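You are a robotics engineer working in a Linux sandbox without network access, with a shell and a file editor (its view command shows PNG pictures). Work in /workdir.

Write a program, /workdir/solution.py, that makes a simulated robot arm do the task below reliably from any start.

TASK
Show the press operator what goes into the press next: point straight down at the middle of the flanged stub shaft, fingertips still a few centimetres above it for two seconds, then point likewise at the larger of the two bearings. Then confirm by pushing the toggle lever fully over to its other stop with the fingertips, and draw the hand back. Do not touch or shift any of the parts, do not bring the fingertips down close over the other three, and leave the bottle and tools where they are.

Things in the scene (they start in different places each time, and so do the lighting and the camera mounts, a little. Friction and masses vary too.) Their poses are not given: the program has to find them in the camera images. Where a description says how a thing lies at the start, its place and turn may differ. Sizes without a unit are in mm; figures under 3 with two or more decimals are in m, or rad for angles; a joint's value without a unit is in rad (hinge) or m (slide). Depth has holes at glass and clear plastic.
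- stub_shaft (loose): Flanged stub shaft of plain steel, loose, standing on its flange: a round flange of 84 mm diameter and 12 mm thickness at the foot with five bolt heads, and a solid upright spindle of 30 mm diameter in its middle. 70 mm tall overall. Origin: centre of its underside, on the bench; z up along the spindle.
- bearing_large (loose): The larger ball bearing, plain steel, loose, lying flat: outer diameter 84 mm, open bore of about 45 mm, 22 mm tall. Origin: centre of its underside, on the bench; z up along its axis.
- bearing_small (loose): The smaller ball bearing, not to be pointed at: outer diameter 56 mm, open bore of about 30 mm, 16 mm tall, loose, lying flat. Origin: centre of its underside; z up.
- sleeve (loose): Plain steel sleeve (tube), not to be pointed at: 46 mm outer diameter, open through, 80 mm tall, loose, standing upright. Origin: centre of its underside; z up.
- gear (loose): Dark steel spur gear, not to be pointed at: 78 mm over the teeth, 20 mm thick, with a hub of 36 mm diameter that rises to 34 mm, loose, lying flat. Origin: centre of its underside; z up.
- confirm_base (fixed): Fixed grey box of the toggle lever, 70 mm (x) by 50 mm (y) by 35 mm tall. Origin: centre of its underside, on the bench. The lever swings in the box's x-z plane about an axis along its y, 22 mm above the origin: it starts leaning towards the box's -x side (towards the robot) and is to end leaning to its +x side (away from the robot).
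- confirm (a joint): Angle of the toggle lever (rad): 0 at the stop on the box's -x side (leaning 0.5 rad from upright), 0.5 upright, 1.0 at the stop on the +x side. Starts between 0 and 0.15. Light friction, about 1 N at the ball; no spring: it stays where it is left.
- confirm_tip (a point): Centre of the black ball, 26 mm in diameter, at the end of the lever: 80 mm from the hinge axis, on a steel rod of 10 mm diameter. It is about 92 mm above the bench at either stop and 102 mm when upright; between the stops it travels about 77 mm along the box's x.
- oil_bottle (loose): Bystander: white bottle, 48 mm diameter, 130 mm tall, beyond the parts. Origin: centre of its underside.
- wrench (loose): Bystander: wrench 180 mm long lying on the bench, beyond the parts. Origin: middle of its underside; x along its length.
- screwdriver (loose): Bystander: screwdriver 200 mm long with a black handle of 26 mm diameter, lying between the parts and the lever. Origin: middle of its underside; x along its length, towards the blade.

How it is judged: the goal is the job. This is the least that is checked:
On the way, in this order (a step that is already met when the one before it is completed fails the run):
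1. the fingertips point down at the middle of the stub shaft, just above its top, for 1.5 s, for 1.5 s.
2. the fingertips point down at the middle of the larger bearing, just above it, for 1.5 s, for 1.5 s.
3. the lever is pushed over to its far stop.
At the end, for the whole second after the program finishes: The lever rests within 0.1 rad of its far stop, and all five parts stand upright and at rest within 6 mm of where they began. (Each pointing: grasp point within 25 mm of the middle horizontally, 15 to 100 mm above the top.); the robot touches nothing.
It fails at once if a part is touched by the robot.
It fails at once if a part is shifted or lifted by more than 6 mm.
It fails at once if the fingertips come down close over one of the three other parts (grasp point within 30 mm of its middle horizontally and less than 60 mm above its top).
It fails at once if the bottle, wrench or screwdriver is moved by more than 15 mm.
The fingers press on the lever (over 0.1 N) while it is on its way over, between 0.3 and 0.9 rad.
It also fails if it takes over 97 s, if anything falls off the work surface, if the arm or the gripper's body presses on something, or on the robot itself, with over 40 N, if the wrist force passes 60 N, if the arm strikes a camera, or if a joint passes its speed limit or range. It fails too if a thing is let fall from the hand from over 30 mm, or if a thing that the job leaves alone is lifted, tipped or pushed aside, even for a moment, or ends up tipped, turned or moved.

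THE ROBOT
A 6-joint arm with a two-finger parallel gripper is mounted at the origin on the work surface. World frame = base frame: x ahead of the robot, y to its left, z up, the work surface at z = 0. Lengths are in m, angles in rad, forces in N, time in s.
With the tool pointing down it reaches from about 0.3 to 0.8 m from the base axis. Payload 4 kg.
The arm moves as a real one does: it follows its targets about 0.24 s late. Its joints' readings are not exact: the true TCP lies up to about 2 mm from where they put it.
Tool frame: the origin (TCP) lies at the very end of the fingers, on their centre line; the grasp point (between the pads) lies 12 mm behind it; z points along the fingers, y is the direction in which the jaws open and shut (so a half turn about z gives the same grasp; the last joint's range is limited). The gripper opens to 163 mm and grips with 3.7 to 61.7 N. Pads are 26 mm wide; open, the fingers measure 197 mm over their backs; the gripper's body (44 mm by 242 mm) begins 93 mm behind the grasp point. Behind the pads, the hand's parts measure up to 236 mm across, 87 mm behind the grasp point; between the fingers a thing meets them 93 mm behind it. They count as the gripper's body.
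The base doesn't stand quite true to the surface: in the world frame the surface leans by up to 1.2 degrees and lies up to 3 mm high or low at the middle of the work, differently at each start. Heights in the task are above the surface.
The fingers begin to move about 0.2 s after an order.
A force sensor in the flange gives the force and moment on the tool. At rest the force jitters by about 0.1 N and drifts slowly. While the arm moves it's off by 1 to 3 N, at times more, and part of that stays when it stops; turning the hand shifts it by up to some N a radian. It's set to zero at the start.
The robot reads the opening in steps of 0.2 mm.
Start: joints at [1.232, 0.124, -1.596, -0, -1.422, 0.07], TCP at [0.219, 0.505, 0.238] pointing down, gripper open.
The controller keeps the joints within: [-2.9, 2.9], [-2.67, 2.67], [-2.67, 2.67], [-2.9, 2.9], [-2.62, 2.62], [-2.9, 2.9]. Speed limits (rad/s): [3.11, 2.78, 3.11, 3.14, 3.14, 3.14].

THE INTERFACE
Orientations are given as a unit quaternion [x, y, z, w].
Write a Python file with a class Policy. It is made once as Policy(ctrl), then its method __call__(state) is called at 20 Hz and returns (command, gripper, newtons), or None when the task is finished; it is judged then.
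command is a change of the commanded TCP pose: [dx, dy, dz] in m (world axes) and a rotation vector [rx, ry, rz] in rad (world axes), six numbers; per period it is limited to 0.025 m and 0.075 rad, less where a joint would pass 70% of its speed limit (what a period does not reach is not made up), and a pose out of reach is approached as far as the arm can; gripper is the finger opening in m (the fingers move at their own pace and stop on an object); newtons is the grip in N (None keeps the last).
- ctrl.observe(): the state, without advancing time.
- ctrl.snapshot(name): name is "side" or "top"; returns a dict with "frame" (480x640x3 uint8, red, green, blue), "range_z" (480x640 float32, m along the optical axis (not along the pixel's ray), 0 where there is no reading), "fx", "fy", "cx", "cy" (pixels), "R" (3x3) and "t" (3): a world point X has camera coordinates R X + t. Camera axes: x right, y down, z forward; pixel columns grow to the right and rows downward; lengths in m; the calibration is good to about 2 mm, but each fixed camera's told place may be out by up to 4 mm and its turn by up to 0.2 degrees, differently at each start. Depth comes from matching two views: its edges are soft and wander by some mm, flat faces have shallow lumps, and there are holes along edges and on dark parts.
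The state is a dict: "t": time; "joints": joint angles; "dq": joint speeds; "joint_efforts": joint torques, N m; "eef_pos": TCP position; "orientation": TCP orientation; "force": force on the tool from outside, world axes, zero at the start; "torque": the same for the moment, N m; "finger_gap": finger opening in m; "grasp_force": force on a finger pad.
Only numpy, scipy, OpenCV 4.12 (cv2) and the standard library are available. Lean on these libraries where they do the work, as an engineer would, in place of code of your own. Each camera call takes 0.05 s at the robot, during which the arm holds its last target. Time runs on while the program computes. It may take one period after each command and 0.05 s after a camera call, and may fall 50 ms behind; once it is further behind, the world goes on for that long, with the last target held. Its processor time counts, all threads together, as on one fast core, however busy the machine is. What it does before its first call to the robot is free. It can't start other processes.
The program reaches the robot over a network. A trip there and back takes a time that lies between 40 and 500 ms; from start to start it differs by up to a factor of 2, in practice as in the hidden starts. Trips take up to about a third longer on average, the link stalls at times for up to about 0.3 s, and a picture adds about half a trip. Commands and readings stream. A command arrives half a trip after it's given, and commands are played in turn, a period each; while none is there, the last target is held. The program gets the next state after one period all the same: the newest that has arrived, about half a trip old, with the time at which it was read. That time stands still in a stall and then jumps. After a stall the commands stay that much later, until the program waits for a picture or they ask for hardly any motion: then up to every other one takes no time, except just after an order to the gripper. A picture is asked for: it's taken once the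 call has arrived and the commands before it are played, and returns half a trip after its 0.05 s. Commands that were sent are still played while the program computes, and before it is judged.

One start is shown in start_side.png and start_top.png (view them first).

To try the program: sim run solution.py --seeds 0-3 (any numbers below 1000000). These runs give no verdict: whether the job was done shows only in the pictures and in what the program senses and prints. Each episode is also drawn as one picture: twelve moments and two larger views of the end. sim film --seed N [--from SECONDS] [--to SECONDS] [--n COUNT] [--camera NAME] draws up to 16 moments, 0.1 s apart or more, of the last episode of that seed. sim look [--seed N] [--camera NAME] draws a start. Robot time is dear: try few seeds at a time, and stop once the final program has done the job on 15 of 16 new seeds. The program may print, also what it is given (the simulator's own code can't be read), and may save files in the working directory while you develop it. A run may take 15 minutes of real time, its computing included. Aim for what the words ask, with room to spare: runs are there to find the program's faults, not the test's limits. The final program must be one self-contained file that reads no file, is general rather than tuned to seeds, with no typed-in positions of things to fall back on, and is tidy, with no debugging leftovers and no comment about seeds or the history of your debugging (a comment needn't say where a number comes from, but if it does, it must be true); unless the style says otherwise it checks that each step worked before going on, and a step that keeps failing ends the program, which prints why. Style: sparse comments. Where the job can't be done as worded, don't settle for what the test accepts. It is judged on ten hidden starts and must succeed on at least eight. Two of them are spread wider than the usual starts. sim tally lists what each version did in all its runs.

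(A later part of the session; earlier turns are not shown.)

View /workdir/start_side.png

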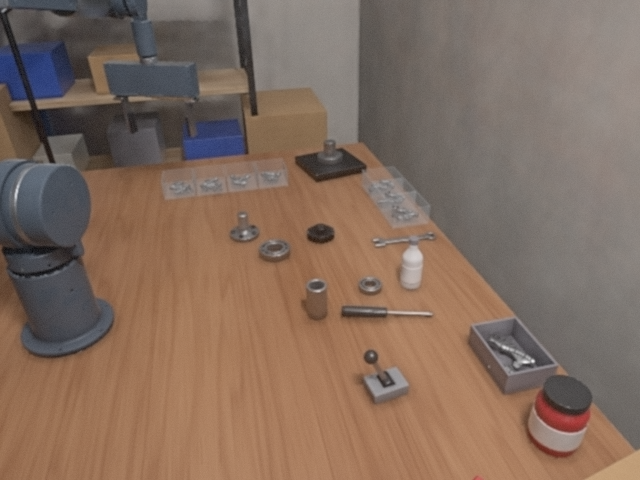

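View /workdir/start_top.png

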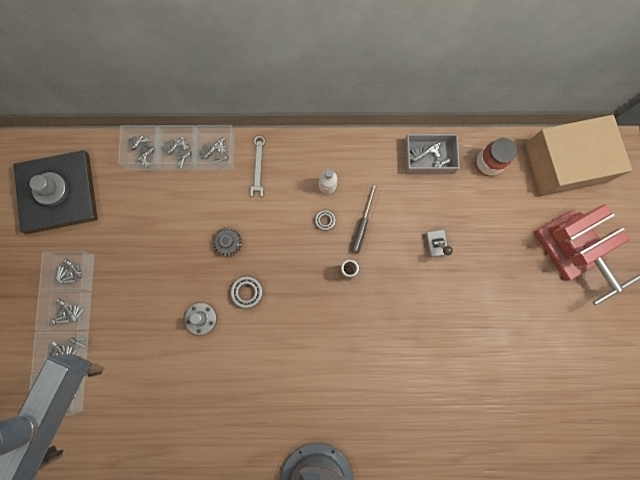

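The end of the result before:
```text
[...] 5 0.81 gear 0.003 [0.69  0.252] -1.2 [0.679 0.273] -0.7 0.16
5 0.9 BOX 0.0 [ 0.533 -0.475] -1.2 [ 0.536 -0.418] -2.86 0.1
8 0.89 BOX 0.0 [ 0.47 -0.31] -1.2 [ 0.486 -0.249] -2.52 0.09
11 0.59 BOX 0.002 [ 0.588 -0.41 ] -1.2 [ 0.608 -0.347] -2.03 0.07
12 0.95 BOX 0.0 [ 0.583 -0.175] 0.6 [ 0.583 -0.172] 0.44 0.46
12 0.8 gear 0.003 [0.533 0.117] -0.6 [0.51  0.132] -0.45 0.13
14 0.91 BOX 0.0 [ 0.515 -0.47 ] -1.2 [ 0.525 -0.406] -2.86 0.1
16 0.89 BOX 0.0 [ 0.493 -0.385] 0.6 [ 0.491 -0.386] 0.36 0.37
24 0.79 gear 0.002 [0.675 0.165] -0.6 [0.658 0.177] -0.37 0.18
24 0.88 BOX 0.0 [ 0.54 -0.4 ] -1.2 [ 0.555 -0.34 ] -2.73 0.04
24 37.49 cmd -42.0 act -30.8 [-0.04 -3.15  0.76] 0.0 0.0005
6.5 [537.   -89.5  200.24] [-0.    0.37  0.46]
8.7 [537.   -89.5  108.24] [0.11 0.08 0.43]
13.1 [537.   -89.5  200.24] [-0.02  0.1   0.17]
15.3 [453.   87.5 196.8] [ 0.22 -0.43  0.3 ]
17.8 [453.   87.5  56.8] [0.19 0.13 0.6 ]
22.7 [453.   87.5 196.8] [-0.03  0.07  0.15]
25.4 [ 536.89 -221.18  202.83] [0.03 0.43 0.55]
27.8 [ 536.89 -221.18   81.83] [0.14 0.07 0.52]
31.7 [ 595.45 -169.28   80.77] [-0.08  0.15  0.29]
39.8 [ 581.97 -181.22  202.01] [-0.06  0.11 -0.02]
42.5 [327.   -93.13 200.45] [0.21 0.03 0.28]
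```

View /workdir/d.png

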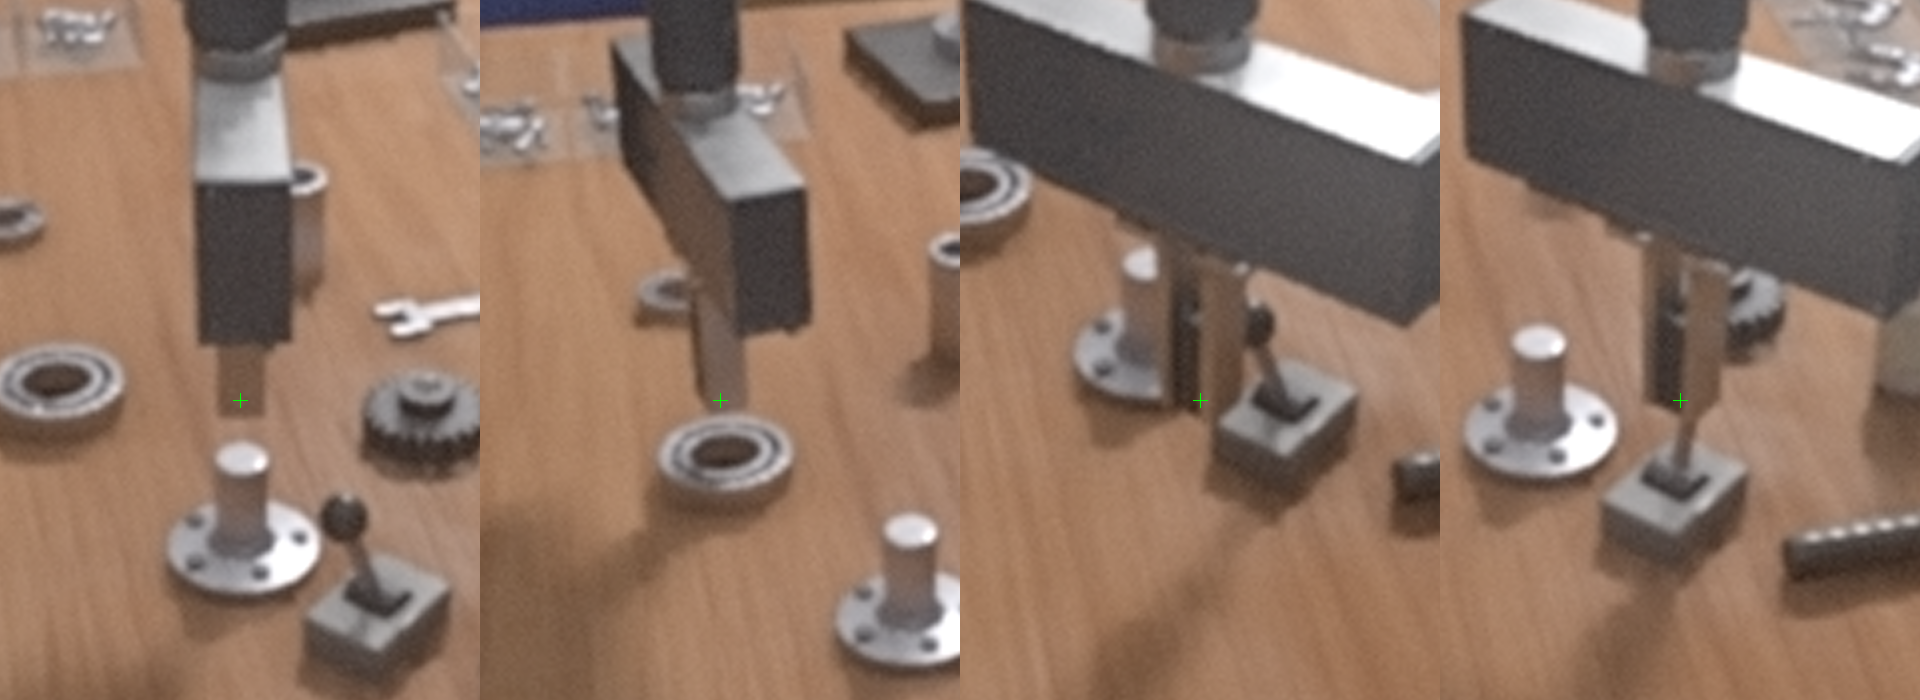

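```bash
cd /workdir; cat solution.py; awk 'length>120' solution.py
```

```text
"""Point at the stub shaft, then at the large bearing, then push the toggle lever over."""
from collections import namedtuple

import cv2
import numpy as np
from scipy import ndimage, optimize, signal, special
from scipy.spatial.transform import Rotation

cv2.setNumThreads(1)

# Each part as rings of (inner radius, outer radius, height); the first is the widest.
PARTS = {
    "stub shaft": [(0.0, 0.042, 0.012), (0.0, 0.015, 0.070)],
    "large bearing": [(0.0225, 0.042, 0.022)],
    "small bearing": [(0.015, 0.028, 0.016)],
    "sleeve": [(0.0145, 0.023, 0.080)],
    "gear": [(0.0, 0.037, 0.020), (0.0, 0.018, 0.034)],
}
BOX = np.array([0.070, 0.050, 0.022])  # the grey body, without the dark hinge barrel on top
HINGE_HEIGHT, LEVER_LENGTH, LEVER_LEAN, BALL_RADIUS = 0.022, 0.080, 0.5, 0.013
TYPICAL_START, FAR_STOP = 0.07, 1.0

CELL = 0.0025
MAP_X, MAP_Y = np.meshgrid(np.arange(0.15, 0.92, CELL), np.arange(-0.70, 0.70, CELL), indexing="ij")
IN_REACH = (np.abs(np.hypot(MAP_X, MAP_Y) - 0.55) < 0.27) & (MAP_X > 0.22) & (np.abs(MAP_Y) < 0.6)
DEPTH_BLUR = 0.005

TARGETS = ("stub shaft", "large bearing")
PERIOD = 0.05
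FAST, SLOW, PUSH_SPEED, CREEP_SPEED, TURN_RATE = 0.2, 0.1, 0.035, 0.004, 0.6
TRAVEL_HEIGHT, PUSH_HEIGHT, PARK_RADIUS = 0.20, 0.079, 0.34
POINT_GAP, POINT_TIME = 0.038, 2.2
FINGER_HALF, CREEP_LEAD = 0.013, 0.002
GRIP_FORCE, STOP_FORCE, COLLISION_FORCE = 20.0, 4.0, 18.0

Box = namedtuple("Box", "xy yaw")


class Failure(Exception):
    pass


def part_height(name):
    return max(ring[2] for ring in PARTS[name])


def heading(yaw):
    return np.array([np.cos(yaw), np.sin(yaw)])


def ball_offset(angle):
    """Ball centre along the box's x and above the bench."""
    lean = angle - LEVER_LEAN
    return LEVER_LENGTH * np.sin(lean), HINGE_HEIGHT + LEVER_LENGTH * np.cos(lean)


class View:
    """Averaged pictures of one camera. Its points are (x, y, height above the bench)."""

    def __init__(self, shots, bench=None):
        shot = shots[0]
        self.R, self.t = np.asarray(shot["R"]), np.asarray(shot["t"])
        self.focal = np.array([shot["fx"], shot["fy"]], float)
        self.centre = np.array([shot["cx"], shot["cy"]], float)
        rgb = sum(s["frame"].astype(np.float32) for s in shots) / len(shots)
        self.log_light = np.log(rgb.mean(axis=2) + 10)
        warmth = (rgb[..., 0] - rgb[..., 2]) / (rgb[..., 0] + rgb[..., 2] + 1)
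        wood = cv2.medianBlur(np.clip(warmth[::2, ::2] * 255, 12, 255).astype(np.uint8), 51)
        self.grey = np.clip(1 - warmth * 255 / cv2.resize(wood, warmth.shape[::-1]), 0, 1)
        self.bench = bench
        if bench is None:
            self.points = self._cloud([s["range_z"] for s in shots])
            self.bench = self._fit_bench(self.points)
            self.points[:, 2] -= self.bench_z(self.points[:, :2])

    def _cloud(self, depths):
        count = sum((d > 0).astype(np.float32) for d in depths)
        v, u = np.nonzero(count)
        z = sum(depths)[v, u] / count[v, u]
        rays = np.column_stack([(np.column_stack([u, v]) - self.centre) / self.focal, np.ones(len(z))])
        points = (rays * z[:, None] - self.t) @ self.R
        x, y, z = points.T
        return points[(x > MAP_X.min()) & (x < MAP_X.max()) & (np.abs(y) < MAP_Y.max()) & (np.abs(z) < 0.2)]

    @staticmethod
    def _fit_bench(points):
        x, y, z = points.T
        sample = points[(np.hypot(x, y) < 0.75) & (np.abs(y) < 0.5) & (np.abs(z) < 0.03)][::11]
        if len(sample) < 200:
            raise Failure("the bench is not visible")
        design = np.column_stack([sample[:, :2], np.ones(len(sample))])
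        return optimize.least_squares(lambda p: design @ p - sample[:, 2], np.zeros(3),
                                      loss="cauchy", f_scale=0.003).x

    def bench_z(self, xy):
        return xy @ self.bench[:2] + self.bench[2]

    def project(self, xy, height):
        """Pixel positions and pixels per metre."""
        world = np.concatenate([xy, np.asarray(self.bench_z(xy) + height)[..., None]], axis=-1)
        cam = world @ self.R.T + self.t
        return cam[..., :2] / cam[..., 2:] * self.focal + self.centre, self.focal[0] / cam[..., 2]


def sample(image, pixels):
    return ndimage.map_coordinates(image, [pixels[..., 1], pixels[..., 0]], order=1, mode="nearest")


def square_grid(half_width, step):
    ticks = np.arange(-round(half_width / step), round(half_width / step) + 1) * step
    return np.stack(np.meshgrid(ticks, ticks, indexing="ij"), axis=-1)


def height_map(view):
    cells = np.rint((view.points[:, :2] - [MAP_X[0, 0], MAP_Y[0, 0]]) / CELL).astype(int)
    index = np.ravel_multi_index(cells.T, MAP_X.shape, mode="clip")
    total, count = (ndimage.gaussian_filter(np.bincount(index, w, MAP_X.size).reshape(MAP_X.shape), 1.2)
                    for w in (view.points[:, 2], np.ones(len(index))))
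    return total / np.maximum(count, 1e-6)


def match_shape(heights, shape, footprint):
    """Misfit of a height pattern at every map cell: 0 is perfect, about 1 is bare bench."""
    shape = ndimage.gaussian_filter(shape, DEPTH_BLUR / CELL) * footprint
    error = (signal.correlate(heights ** 2, footprint.astype(float), "same", "fft")
             - 2 * signal.correlate(heights, shape, "same", "fft"))
    return np.where(IN_REACH, 1 + error / np.sum(shape ** 2), np.inf)


def best_cell(misfit):
    cell = np.unravel_index(np.argmin(misfit), misfit.shape)
    return np.array([MAP_X[cell], MAP_Y[cell]]), misfit[cell]


def match_outline(view, name, guess):
    """Centre of a part's steel face in the colour picture, and the correlation there."""
    inner, outer, height = PARTS[name][0]
    step, slack = 0.001, 0.014
    radius = np.linalg.norm(square_grid(outer + 0.008, step), axis=-1)
    face = cv2.GaussianBlur(((radius >= inner) & (radius <= outer)).astype(np.float32), (0, 0), 2)
    patch = sample(view.grey, view.project(guess + square_grid(outer + 0.008 + slack, step), height)[0])
    _, score, _, (col, row) = cv2.minMaxLoc(cv2.matchTemplate(patch, face, cv2.TM_CCOEFF_NORMED))
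    return guess + np.array([row, col]) * step - slack, score


def find_parts(view, heights, box):
    """Centres of the parts whose relief and outline both fit; the best fits claim their places first."""
    radius = np.linalg.norm(square_grid(0.06, CELL), axis=-1)
    candidates = []
    for name, rings in PARTS.items():
        shape = np.max([((radius >= a) & (radius <= b)) * h for a, b, h in rings], axis=0)
        misfit = match_shape(heights, shape, radius <= rings[0][1] + 0.012)
        for _ in range(4):
            guess, error = best_cell(misfit)
            misfit[np.hypot(MAP_X - guess[0], MAP_Y - guess[1]) < 0.04] = np.inf
            xy, score = match_outline(view, name, guess)
            if error < 0.45 and score > 0.65:
                candidates.append((error + 1 - score, name, xy))
            elif error < 0.11:  # glare can wash out the outline
                candidates.append((error + 0.5, name, guess))
    parts = {}
    for _, name, xy in sorted(candidates, key=lambda c: c[0]):
        if name not in parts and all(np.linalg.norm(xy - p) > 0.055 for p in [box.xy, *parts.values()]):
            parts[name] = xy
    return parts


def guess_boxes(heights):
    """The likeliest places of the lever box by relief alone, with the lever leaning towards the robot."""
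    grid = square_grid(0.07, CELL)
    ball_x, ball_z = ball_offset(TYPICAL_START)
    yaws = np.linspace(-1.2, 1.2, 9)
    misfits = []
    for yaw in yaws:
        x, y = grid @ heading(yaw), grid @ heading(yaw + np.pi / 2)
        rod = (np.abs(y) < 0.005) & (x < 0) & (x > ball_x)
        to_ball = np.hypot(x - ball_x, y)
        shape = np.max([((np.abs(x) < BOX[0] / 2) & (np.abs(y) < BOX[1] / 2)) * BOX[2],
                        rod * (BOX[2] + x / ball_x * (ball_z - BOX[2])),
                        (to_ball < BALL_RADIUS) * (ball_z + BALL_RADIUS / 2)], axis=0)
        misfits.append(match_shape(heights, shape, ndimage.binary_dilation(shape > 0, iterations=5)))
    misfit, best_yaw = np.min(misfits, axis=0), yaws[np.argmin(misfits, axis=0)]
    for _ in range(5):
        xy, error = best_cell(misfit)
        if error < 0.5:
            yield Box(xy, best_yaw.flat[np.argmin(misfit)])
        misfit[np.hypot(MAP_X - xy[0], MAP_Y - xy[1]) < 0.06] = np.inf


def polygon_cover(corners, pixels):
    """Soft coverage of pixels by the convex hull of the corners."""
    hull = corners[cv2.convexHull(corners.astype(np.float32), returnPoints=False)[:, 0]]
    edges = np.roll(hull, -1, axis=0) - hull
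    normals = edges[:, ::-1] * [-1, 1] / np.linalg.norm(edges, axis=1, keepdims=True)
    return special.expit(np.min(pixels @ normals.T - np.sum(hull * normals, axis=1), axis=1) / 0.6)


def fit_box(view, guess):
    """Box pose from its grey top and sides in one picture, and the share of the picture explained."""
    signs = np.array([[1, 1], [-1, 1], [-1, -1], [1, -1]])
    centre, scale = view.project(guess.xy, BOX[2] / 2)
    pixels = np.rint(centre) + square_grid(0.06 * scale, 1.0).reshape(-1, 2)
    along, up = ball_offset(TYPICAL_START)
    share = np.linspace(0.3, 1, 8)
    lever, _ = view.project(guess.xy + np.outer(share * along, heading(guess.yaw)),
                            HINGE_HEIGHT + share * (up - HINGE_HEIGHT))
    off_lever = np.linalg.norm(pixels[:, None] - lever, axis=2) > scale * 0.021 * share
    pixels = pixels[off_lever.all(axis=1) & (np.linalg.norm(pixels - centre, axis=1) < 0.06 * scale)]
    seen = sample(view.grey, pixels)

    def residual(pose):
        xy = pose[:2] + signs * BOX[:2] / 2 @ np.array([heading(pose[2]), heading(pose[2] + np.pi / 2)])
        top, foot = view.project(xy, BOX[2])[0], view.project(xy, 0.0)[0]
        model = polygon_cover(top, pixels) + polygon_cover(np.vstack([top, foot]), pixels)
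        return model * (model @ seen) / (model @ model + 1e-6) - seen

    fit = optimize.least_squares(residual, [*guess.xy, guess.yaw], x_scale=[0.003, 0.003, 0.1],
                                 loss="soft_l1", f_scale=0.2, ftol=1e-4, max_nfev=25)
    return Box(fit.x[:2], fit.x[2]), 1 - np.var(fit.fun) / max(np.var(seen), 1e-6)


def ball_contrast(view, box, angles):
    """How well a dark disc of the ball's size shows at each lever angle."""
    along, up = ball_offset(angles)
    centres, scale = view.project(box.xy + np.outer(along, heading(box.yaw)), up)
    centres = centres[:, None, None] + square_grid(1.0, 1.0).reshape(-1, 1, 2)
    spokes = heading(np.linspace(0, 2 * np.pi, 20, endpoint=False)).T
    radius = (BALL_RADIUS * scale)[:, None, None, None]
    outside, inside = (sample(view.log_light, centres + spokes * (radius + d)) for d in (1.3, -1.3))
    contrast = np.clip(outside - inside, -0.5, 0.5).mean(axis=2)
    return (contrast.max(axis=1) + contrast.mean(axis=1)) / 2


def lever_angle(views, boxes):
    """The lever's angle, or None if its ball is not seen."""
    angles = np.arange(-0.2, 1.2, 0.01)
    contrast = np.mean([ball_contrast(views[name], box, angles) for name, box in boxes.items()], axis=0)
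    return angles[np.argmax(contrast)] if contrast.max() > 0.15 else None


def find_lever(views, heights):
    """The box's pose as each camera sees it, and the lever's angle."""
    fits = [fit_box(views["top"], fit_box(views["top"], guess)[0]) for guess in guess_boxes(heights)]
    for top, quality in sorted(fits, key=lambda fit: -fit[1]):
        if quality < 0.75 or abs(top.yaw) > 1.5:
            continue
        boxes = {"top": top}
        side, quality = fit_box(views["side"], top)
        if quality > 0.7 and np.linalg.norm(side.xy - top.xy) < 0.018 and abs(side.yaw - top.yaw) < 0.15:
            boxes["side"] = side
        angle = lever_angle(views, boxes)
        if angle is not None and angle < 0.4:
            return boxes, angle
    raise Failure("the toggle lever was not found at its near stop")


def pointing_down(yaw):
    return Rotation.from_euler("xz", [np.pi, yaw])


class Policy:
    def __init__(self, ctrl):
        self.ctrl = ctrl
        self.state = ctrl.observe()
        self.position = np.array(self.state["eef_pos"], float)
        self.rotation = Rotation.from_quat(self.state["orientation"])
        self.steps = self.run()

    def __call__(self, state):
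        self.state = state
        command = next(self.steps, None)
        return None if command is None else (command, 0.0, GRIP_FORCE)

    def run(self):
        try:
            self.survey()
            for name in TARGETS:
                yield from self.point_at(name)
            yield from self.confirm()
            self.check_parts()
            print("Done.")
        except Failure as failure:
            print(f"Stopped: {failure}.")
            yield from self.glide([*self.position[:2], max(self.position[2], TRAVEL_HEIGHT)], SLOW)
            for _ in range(20):
                yield self.step()

    def look(self, count, known=None):
        return {name: View([self.ctrl.snapshot(name) for _ in range(count)], known and known[name].bench)
                for name in ("top", "side")}

    def survey(self):
        for count in (3, 5, 7):
            try:
                self.views = self.look(count)
                heights = height_map(self.views["top"])
                self.boxes, self.angle = find_lever(self.views, heights)
                self.parts = find_parts(self.views["top"], heights, self.boxes["top"])
                for name in TARGETS:
                    if name not in self.parts:
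                        raise Failure(f"the {name} was not found")
                return
            except Failure as failure:
                reason = failure
        raise reason

    def above(self, xy, height):
        return np.array([*xy, height + np.mean([view.bench_z(xy) for view in self.views.values()])])

    def step(self, position=None, rotation=None):
        """The command that takes the commanded pose to the given one."""
        position = self.position if position is None else position
        rotation = self.rotation if rotation is None else rotation
        command = np.concatenate([position - self.position, (rotation * self.rotation.inv()).as_rotvec()])
        self.position, self.rotation = position, rotation
        return command

    def glide(self, goal, speed, yaw=None):
        start, start_rotation = self.position, self.rotation
        shift = np.asarray(goal) - start
        turn = np.zeros(3) if yaw is None else (pointing_down(yaw) * start_rotation.inv()).as_rotvec()
        duration = 0.3 + max(np.linalg.norm(shift) / speed, np.linalg.norm(turn) / TURN_RATE)
        for phase in np.linspace(0, np.pi, int(duration / PERIOD) + 1)[1:]:
            share = (1 - np.cos(phase)) / 2
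            yield self.step(start + share * shift, Rotation.from_rotvec(share * turn) * start_rotation)

    def on_target(self):
        turn = self.rotation * Rotation.from_quat(self.state["orientation"]).inv()
        return np.linalg.norm(self.position - self.state["eef_pos"]) < 0.004 and turn.magnitude() < 0.025

    def settle(self):
        """Wait for the arm to rest at the commanded pose; False if it does not get there."""
        start = since = self.state["t"]
        rest = self.state["eef_pos"]
        while self.state["t"] - start < 3.0:
            yield self.step()
            if not self.on_target() or np.linalg.norm(np.subtract(self.state["eef_pos"], rest)) > 0.0005:
                since, rest = self.state["t"], self.state["eef_pos"]
            elif self.state["t"] - since > 0.15:
                return True
        return False

    def move(self, goal, speed, yaw=None):
        bias, start_rotation = np.array(self.state["force"]), self.rotation
        for _ in range(3):
            for command in self.glide(goal, speed, yaw):
                yield command
                # Turning the hand shifts the force reading.
                allowed = COLLISION_FORCE * (1 + (self.rotation * start_rotation.inv()).magnitude())
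                if np.linalg.norm(self.state["force"] - bias) > allowed:
                    raise Failure("the hand met something unexpected")
            if (yield from self.settle()):
                return
            yaw = self.rotation.as_euler("xyz")[2]
            self.position = np.array(self.state["eef_pos"], float)
            self.rotation = Rotation.from_quat(self.state["orientation"])
        raise Failure(f"the hand could not reach {np.round(goal, 3)}")

    def point_at(self, name):
        xy = self.parts[name]
        yield from self.move(self.above(xy, TRAVEL_HEIGHT), FAST, yaw=np.arctan2(xy[1], xy[0]))
        if self.state["finger_gap"] > 0.003:
            raise Failure("the fingers did not close")
        yield from self.move(self.above(xy, part_height(name) + POINT_GAP), SLOW)
        start = since = self.state["t"]
        while self.state["t"] - since < POINT_TIME:
            yield self.step()
            if not self.on_target():
                since = self.state["t"]
            if since - start > 5.0:
                raise Failure(f"the hand would not keep still above the {name}")
        print(f"Pointed at the {name} at {np.round(xy, 3)} for {self.state['t'] - since:.1f} s.")
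        yield from self.move(self.above(xy, TRAVEL_HEIGHT), SLOW)

    def confirm(self):
        for _ in range(2):
            felt = yield from self.push_lever()
            self.views = self.look(2, self.views)
            self.angle = lever_angle(self.views, self.boxes)
            if self.angle is None:
                raise Failure("the lever could not be seen after the push")
            print(f"Lever seen at {self.angle:.2f} rad, stop {'felt' if felt else 'not felt'}.")
            if self.angle > FAR_STOP - (0.09 if felt else 0.03):
                return
        raise Failure(f"the lever stays at {self.angle:.2f} rad")

    def check_parts(self):
        matches = {name: match_outline(self.views["top"], name, xy) for name, xy in self.parts.items()}
        shifts = [np.linalg.norm(xy - self.parts[name]) for name, (xy, score) in matches.items() if score > 0.85]
        largest = max(shifts, default=0.0)
        if largest > 0.006:
            raise Failure(f"a part has shifted by {largest * 1000:.0f} mm")
        print(f"{len(shifts)} parts seen again, largest shift {largest * 1000:.0f} mm.")

    def push_lever(self):
        """Push the ball over with the side of the closed fingers and draw back; True if the stop was felt."""
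        centre = np.mean([box.xy for box in self.boxes.values()], axis=0)
        yaw = np.mean([box.yaw for box in self.boxes.values()])
        forward = heading(yaw)

        def behind_ball(angle, gap, height=PUSH_HEIGHT):
            return self.above(centre + forward * (ball_offset(angle)[0] - BALL_RADIUS - FINGER_HALF - gap), height)

        tall = [xy for name, xy in self.parts.items() if part_height(name) > PUSH_HEIGHT - 0.05]
        for gap in (0.020, 0.014, 0.008):
            start = behind_ball(min(self.angle, FAR_STOP), gap)
            if all(np.linalg.norm(xy - start[:2]) > 0.042 for xy in tall):
                break
        else:
            raise Failure("a part stands in the way of the push")
        yield from self.move(self.above(start[:2], TRAVEL_HEIGHT), FAST, yaw=yaw)
        yield from self.move(start, SLOW)
        yield from self.move(behind_ball(FAR_STOP, 0.012), PUSH_SPEED)
        felt = yield from self.feel_stop(behind_ball(FAR_STOP, -0.012))
        yield from self.glide(behind_ball(FAR_STOP, 0.03), PUSH_SPEED)
        yield from self.move(behind_ball(FAR_STOP, 0.03, TRAVEL_HEIGHT), SLOW)
        yield from self.move(self.above(centre * PARK_RADIUS / np.linalg.norm(centre), TRAVEL_HEIGHT), FAST)
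        return felt

    def feel_stop(self, limit):
        """Creep towards the limit until the force rises, never commanding far ahead of the last reading."""
        start, rest = self.position, np.array(self.state["eef_pos"])
        length = np.linalg.norm(limit - start)
        direction = (limit - start) / length
        bias = np.array(self.state["force"])
        commanded = progress = 0.0
        since = self.state["t"]
        while self.state["t"] - since < 2.5:
            if (bias - self.state["force"]) @ direction > STOP_FORCE:
                return True
            reached = (self.state["eef_pos"] - rest) @ direction
            if reached > progress + 0.0005:
                progress, since = reached, self.state["t"]
            commanded = max(commanded, min(commanded + CREEP_SPEED * PERIOD, reached + CREEP_LEAD, length))
            yield self.step(start + commanded * direction)
        return False
```

```bash
cd /workdir; python3 - <<'E'
s=open('solution.py').read()
def rep(a,b):
    global s
    assert s.count(a)==1,a
    s=s.replace(a,b)
rep("1 - np.var(fit.fun) / max(np.var(seen), 1e-6)","1 - (np.var(fit.fun) + 1e-4) / (np.var(seen) + 1e-4)")
rep('''    contrast = np.mean([ball_contrast(views[name], box, angles) for name, box in boxes.items()], axis=0)
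    return angles[np.argmax(contrast)] if contrast.max() > 0.15 else None''','''    contrast = sum(ball_contrast(views[name], box, angles) for name, box in boxes.items())
    return angles[np.argmax(contrast)] if contrast.max() > 0.22 else None''')
rep('''        yield from self.glide(behind_ball(FAR_STOP, 0.03), PUSH_SPEED)
''','''        yield from self.glide(behind_ball(FAR_STOP, 0.03), PUSH_SPEED)
        if not (yield from self.settle()):
            raise Failure("the hand did not come away from the lever")
''')
rep('''        sample = points[(np.hypot(x, y) < 0.75) & (np.abs(y) < 0.5) & (np.abs(z) < 0.03)][::11]
        if len(sample) < 200:
            raise Failure("the bench is not visible")
        design = np.column_stack([sample[:, :2], np.ones(len(sample))])
        return optimize.least_squares(lambda p: design @ p - sample[:, 2], np.zeros(3),''','''        low = points[(np.hypot(x, y) < 0.75) & (np.abs(y) < 0.5) & (np.abs(z) < 0.03)][::11]
        if len(low) < 200:
            raise Failure("the bench is not visible")
        design = np.column_stack([low[:, :2], np.ones(len(low))])
        return optimize.least_squares(lambda p: design @ p - low[:, 2], np.zeros(3),''')
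open('solution.py','w').write(s)
E
OMP_NUM_THREADS=1 python3 t4.py | awk '{print $1,$2}' | tr '\n' ';'; echo; sim run solution.py --seeds 1000-1007
```

```text
0 5;1 5;2 5;3 5;4 5;5 5;6 5;7 5;8 5;9 5;10 5;11 5;12 5;13 5;14 5;15 5;16 5;17 5;18 5;19 5;20 5;21 5;22 5;23 5;24 5;25 5;26 5;27 5;28 5;29 5;
seed 1000: ran (42.7 s, 0.68 s of it while the program computed)
  peaks (forces smoothed over 0.04 s; joint_speed as a share of its limit): {'wrist_N': 11.23, 'joint_speed': 0.26}
  printed:
    Pointed at the stub shaft at [0.562 0.351] for 2.2 s.
    Pointed at the large bearing at [0.542 0.165] for 2.2 s.
    Lever seen at 0.99 rad, stop felt.
    5 parts seen again, largest shift 0 mm.
    Done.
seed 1001: ran (46.4 s, 0.72 s of it while the program computed)
  peaks (forces smoothed over 0.04 s; joint_speed as a share of its limit): {'wrist_N': 11.09, 'joint_speed': 0.26}
  printed:
    Pointed at the stub shaft at [0.453 0.007] for 2.2 s.
    Pointed at the large bearing at [0.529 0.221] for 2.3 s.
    Lever seen at 1.01 rad, stop felt.
    5 parts seen again, largest shift 1 mm.
    Done.
seed 1002: ran (43.05 s, 0.67 s of it while the program computed)
  peaks (forces smoothed over 0.04 s; joint_speed as a share of its limit): {'wrist_N': 10.2, 'joint_speed': 0.26}
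  printed:
    Pointed at the stub shaft at [0.467 0.393] for 2.2 s.
    Pointed at the large bearing at [0.522 0.266] for 2.3 s.
    Lever seen at 1.00 rad, stop felt.
    5 parts seen again, largest shift 0 mm.
    Done.
seed 1003: ran (48.6 s, 0.62 s of it while the program computed)
  peaks (forces smoothed over 0.04 s; joint_speed as a share of its limit): {'wrist_N': 10.15, 'joint_speed': 0.26}
  printed:
    Pointed at the stub shaft at [ 0.562 -0.15 ] for 2.2 s.
    Pointed at the large bearing at [0.536 0.444] for 2.2 s.
    Lever seen at 1.00 rad, stop felt.
    5 parts seen again, largest shift 0 mm.
    Done.
seed 1004: ran (44.33 s, 0.72 s of it while the program computed)
  peaks (forces smoothed over 0.04 s; joint_speed as a share of its limit): {'wrist_N': 9.45, 'joint_speed': 0.25}
  printed:
    Pointed at the stub shaft at [0.502 0.393] for 2.2 s.
    Pointed at the large bearing at [0.557 0.243] for 2.2 s.
    Lever seen at 0.99 rad, stop felt.
    5 parts seen again, largest shift 0 mm.
    Done.
seed 1005: ran (46.15 s, 0.65 s of it while the program computed)
  peaks (forces smoothed over 0.04 s; joint_speed as a share of its limit): {'wrist_N': 11.66, 'joint_speed': 0.26}
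  printed:
    Pointed at the stub shaft at [0.619 0.044] for 2.2 s.
    Pointed at the large bearing at [ 0.431 -0.153] for 2.2 s.
    Lever seen at 1.01 rad, stop felt.
    5 parts seen again, largest shift 0 mm.
    Done.
seed 1006: ran (43.89 s, 0.49 s of it while the program computed)
  peaks (forces smoothed over 0.04 s; joint_speed as a share of its limit): {'wrist_N': 10.23, 'joint_speed': 0.27}
  printed:
    Pointed at the stub shaft at [0.542 0.113] for 2.2 s.
    Pointed at the large bearing at [ 0.434 -0.007] for 2.2 s.
    Lever seen at 1.01 rad, stop felt.
    5 parts seen again, largest shift 1 mm.
    Done.
seed 1007: ran (42.82 s, 0.42 s of it while the program computed)
  peaks (forces smoothed over 0.04 s; joint_speed as a share of its limit): {'wrist_N': 11.43, 'joint_speed': 0.26}
  printed:
    Pointed at the stub shaft at [0.551 0.157] for 2.2 s.
    Pointed at the large bearing at [0.535 0.275] for 2.2 s.
    Lever seen at 0.98 rad, stop felt.
    5 parts seen again, largest shift 0 mm.
    Done.
seed 1000 drawn, picture: /workdir/pics/film_43_1000.png
seed 1001 drawn, picture: /workdir/pics/film_43_1001.png
seed 1002 drawn, picture: /workdir/pics/film_43_1002.png
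seed 1003 drawn, picture: /workdir/pics/film_43_1003.png
seed 1004 drawn, picture: /workdir/pics/film_43_1004.png
seed 1005 drawn, picture: /workdir/pics/film_43_1005.png
seed 1006 drawn, picture: /workdir/pics/film_43_1006.png
seed 1007 drawn, picture: /workdir/pics/film_43_1007.png
8 run
```

```bash
cd /workdir; sim run solution.py --seeds 1008-1015 | grep -v drawn; sim tally; python3 - <<'E'
import cv2,glob,numpy as np
fs=sorted(glob.glob('pics/film_*_10??.png'),key=lambda f:f[-8:])
t=[]
for f in fs:
    im=cv2.imread(f);a=im[675+170:675+400,600+170:600+470].copy();cv2.putText(a,f[-8:-4],(4,18),0,.6,(0,255,255),2);t.append(cv2.resize(a,None,fx=1.6,fy=1.6))
cv2.imwrite('d.png',np.vstack([np.hstack(t[i:i+4]) for i in range(0,16,4)]))
E
sim film --seed 1003 --from 6 --to 42 --n 16
```

View /workdir/d.png

```text
seed 1008: ran (44.93 s, 0.62 s of it while the program computed)
  peaks (forces smoothed over 0.04 s; joint_speed as a share of its limit): {'wrist_N': 10.51, 'joint_speed': 0.27}
  printed:
    Pointed at the stub shaft at [0.684 0.042] for 2.2 s.
    Pointed at the large bearing at [ 0.44  -0.057] for 2.2 s.
    Lever seen at 0.99 rad, stop felt.
    5 parts seen again, largest shift 0 mm.
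    Done.
seed 1009: ran (45.03 s, 0.66 s of it while the program computed)
  peaks (forces smoothed over 0.04 s; joint_speed as a share of its limit): {'wrist_N': 11.97, 'joint_speed': 0.24}
  printed:
    Pointed at the stub shaft at [ 0.534 -0.135] for 2.2 s.
    Pointed at the large bearing at [ 0.64  -0.098] for 2.2 s.
    Lever seen at 0.99 rad, stop felt.
    5 parts seen again, largest shift 0 mm.
    Done.
seed 1010: ran (46.07 s, 0.54 s of it while the program computed)
  peaks (forces smoothed over 0.04 s; joint_speed as a share of its limit): {'wrist_N': 11.07, 'joint_speed': 0.25}
  printed:
    Pointed at the stub shaft at [0.676 0.07 ] for 2.2 s.
    Pointed at the large bearing at [0.549 0.221] for 2.2 s.
    Lever seen at 1.00 rad, stop felt.
    5 parts seen again, largest shift 1 mm.
    Done.
seed 1011: ran (44.82 s, 0.54 s of it while the program computed)
  peaks (forces smoothed over 0.04 s; joint_speed as a share of its limit): {'wrist_N': 12.16, 'joint_speed': 0.25}
  printed:
    Pointed at the stub shaft at [0.62  0.004] for 2.2 s.
    Pointed at the large bearing at [0.707 0.127] for 2.2 s.
    Lever seen at 0.98 rad, stop felt.
    5 parts seen again, largest shift 1 mm.
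    Done.
seed 1012: ran (45.62 s, 0.53 s of it while the program computed)
  peaks (forces smoothed over 0.04 s; joint_speed as a share of its limit): {'wrist_N': 9.26, 'joint_speed': 0.27}
  printed:
    Pointed at the stub shaft at [ 0.578 -0.031] for 2.2 s.
    Pointed at the large bearing at [0.531 0.27 ] for 2.3 s.
    Lever seen at 0.99 rad, stop felt.
    5 parts seen again, largest shift 1 mm.
    Done.
seed 1013: ran (43.43 s, 0.49 s of it while the program computed)
  peaks (forces smoothed over 0.04 s; joint_speed as a share of its limit): {'wrist_N': 10.74, 'joint_speed': 0.37}
  printed:
    Pointed at the stub shaft at [0.539 0.115] for 2.2 s.
    Pointed at the large bearing at [ 0.503 -0.162] for 2.2 s.
    Lever seen at 1.01 rad, stop felt.
    5 parts seen again, largest shift 0 mm.
    Done.
seed 1014: ran (44.18 s, 0.49 s of it while the program computed)
  peaks (forces smoothed over 0.04 s; joint_speed as a share of its limit): {'wrist_N': 10.07, 'joint_speed': 0.26}
  printed:
    Pointed at the stub shaft at [0.405 0.264] for 2.2 s.
    Pointed at the large bearing at [0.583 0.156] for 2.2 s.
    Lever seen at 0.99 rad, stop felt.
    5 parts seen again, largest shift 0 mm.
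    Done.
seed 1015: ran (43.27 s, 0.51 s of it while the program computed)
  peaks (forces smoothed over 0.04 s; joint_speed as a share of its limit): {'wrist_N': 9.75, 'joint_speed': 0.31}
  printed:
    Pointed at the stub shaft at [0.607 0.301] for 2.2 s.
    Pointed at the large bearing at [ 0.57  -0.058] for 2.2 s.
    Lever seen at 0.98 rad, stop felt.
    5 parts seen again, largest shift 1 mm.
    Done.
8 run
version 1, capture.py: 6 runs, on seeds 0-5; peak wrist force 0 N, highest fall 0 mm, largest shift of a thing to be left alone 0 mm
version 2, dev.py: 1 runs, on seeds 0; peak wrist force 12 N, highest fall 0 mm, largest shift of a thing to be left alone 0 mm
version 3, reach.py: 1 runs, on seeds 1; peak wrist force 1 N, highest fall 0 mm, largest shift of a thing to be left alone 0 mm
version 4, capture.py: 24 runs, on seeds 10-33; peak wrist force 0 N, highest fall 0 mm, largest shift of a thing to be left alone 0 mm
version 5, dev.py: 3 runs, on seeds 28-30; peak wrist force 12 N, highest fall 0 mm, largest shift of a thing to be left alone 0 mm
version 6, solution.py as it stands: 16 runs, on seeds 1000-1015; peak wrist force 12 N, highest fall 0 mm, largest shift of a thing to be left alone 0 mm
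picture: /workdir/pics/part_0_1003.png
```

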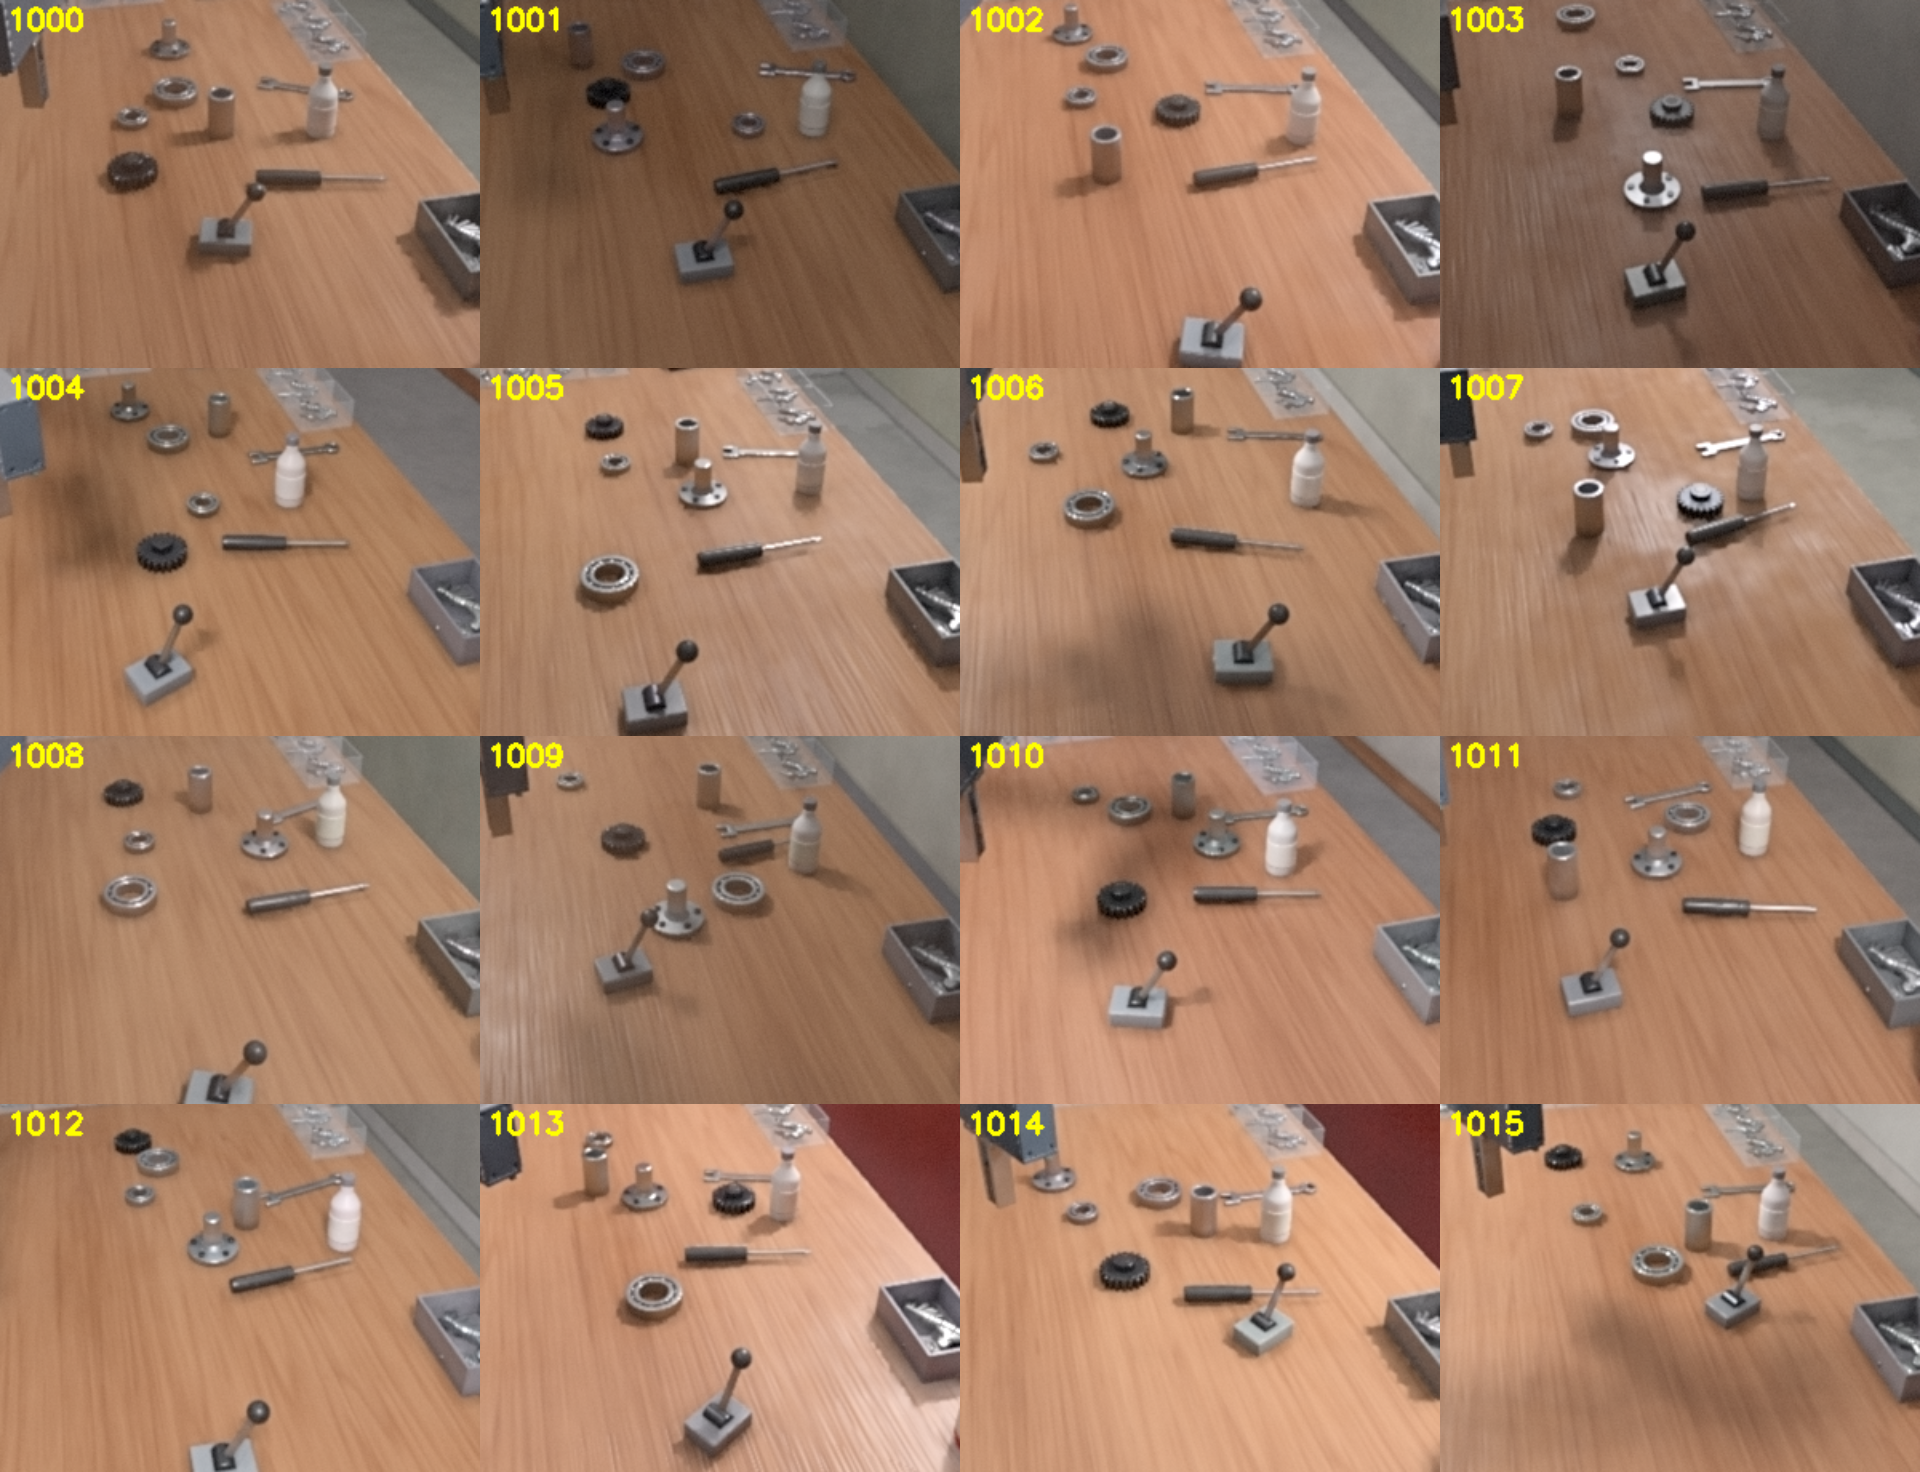

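```bash
cd /workdir; for s in $(seq 1000 1015); do sim film --seed $s --from 8.6 --to 18.3 --n 2 --camera side; done > films.txt; python3 - <<'E'
import cv2,re,numpy as np
fs=re.findall(r'/workdir\S+png',open('films.txt').read());t=[]
for f in fs:
    im=cv2.imread(f);h,w=im.shape[:2]
    if not t: print(im.shape)
    cw=int(round(h*4/3));k=cw/640
    a=np.hstack([cv2.resize(im[int(140*k):int(350*k),i*cw+int(190*k):i*cw+int(430*k)],(330,290),interpolation=cv2.INTER_CUBIC) for i in range(2)])
    cv2.putText(a,f[-8:-4],(4,18),0,.6,(0,255,255),2);t.append(a)
t+=[t[0]*0]*2
cv2.imwrite('d.png',np.vstack([np.hstack(t[i:i+3]) for i in range(0,18,3)]))
E
```

View /workdir/d.png

```text
(450, 1200, 3)
```

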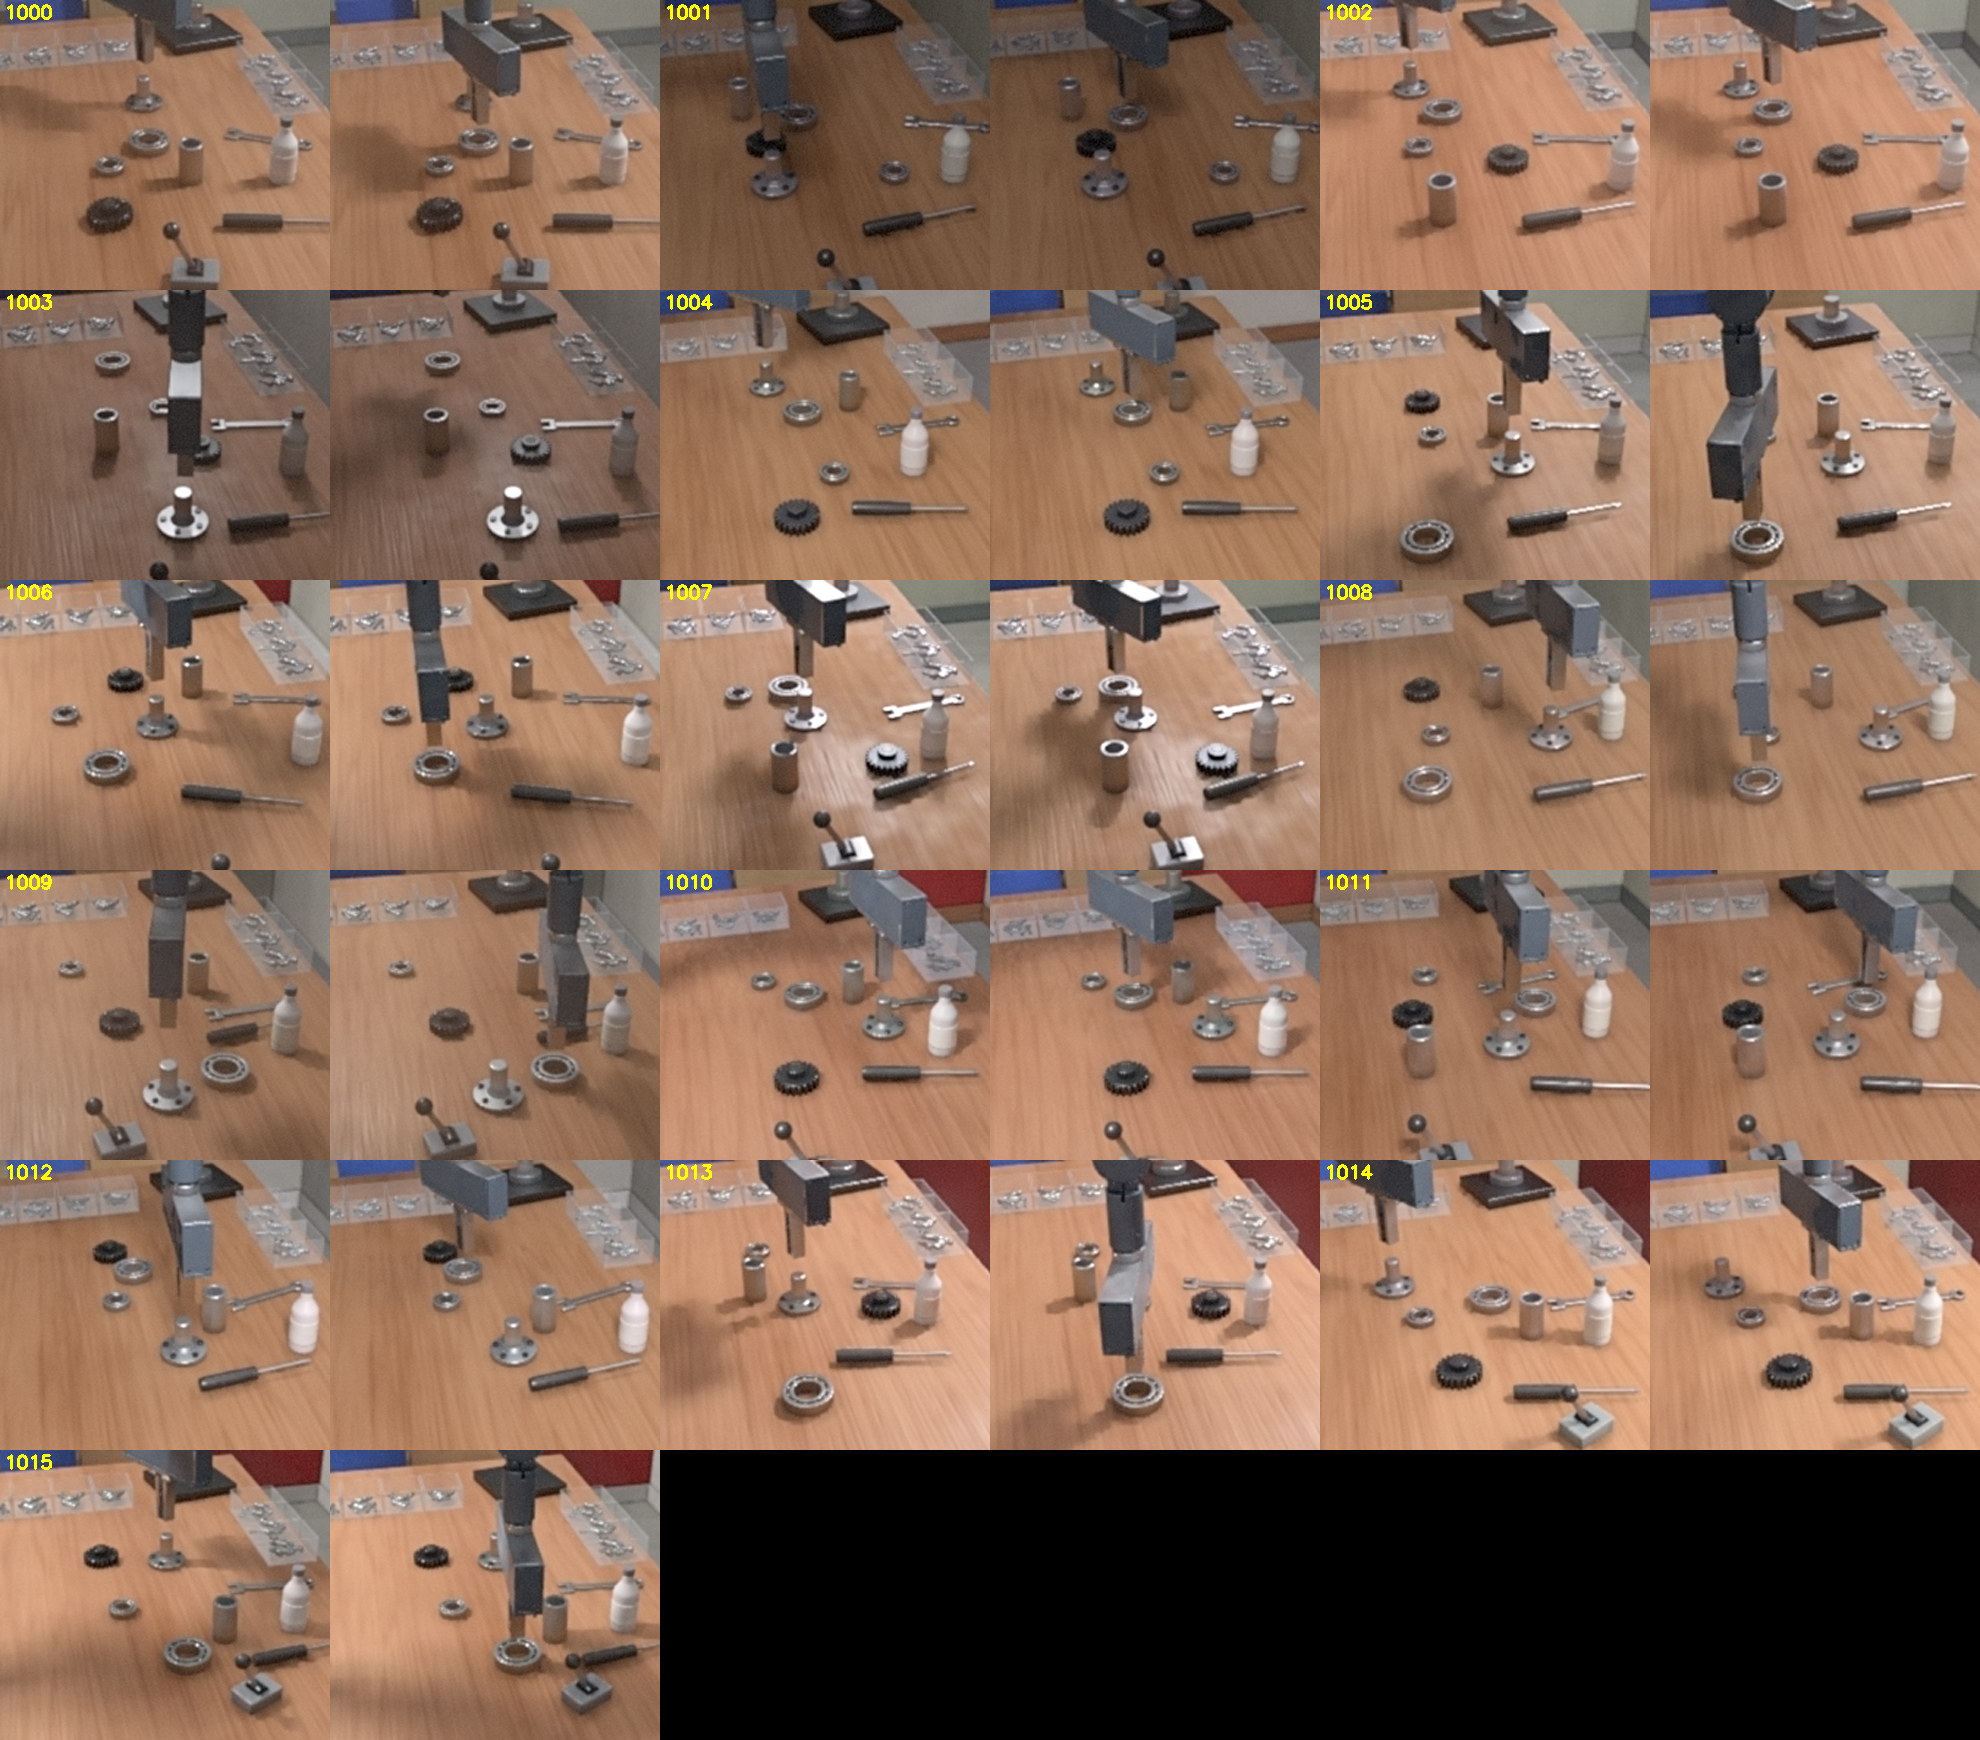

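```bash
cd /workdir; f=$(sim film --seed 1003 --from 20.5 --to 22 --n 2 --camera side | grep -o '/workdir.*png'); cp $f d.png; rm -rf data dev.py mkdev.py percep.py reach.py capture.py t*.py v*.py a.py all_*.png films.txt __pycache__; ls; sim tally | tail -1
```

View /workdir/d.png

```text
d.png
pics
solution.py
start_side.png
start_top.png
version 6, solution.py as it stands: 16 runs, on seeds 1000-1015; peak wrist force 12 N, highest fall 0 mm, largest shift of a thing to be left alone 0 mm
```

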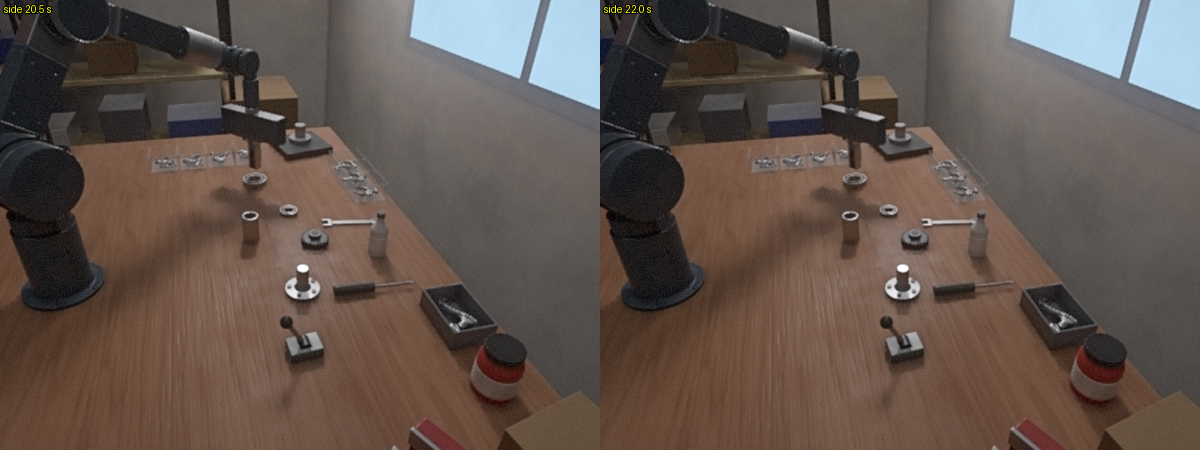

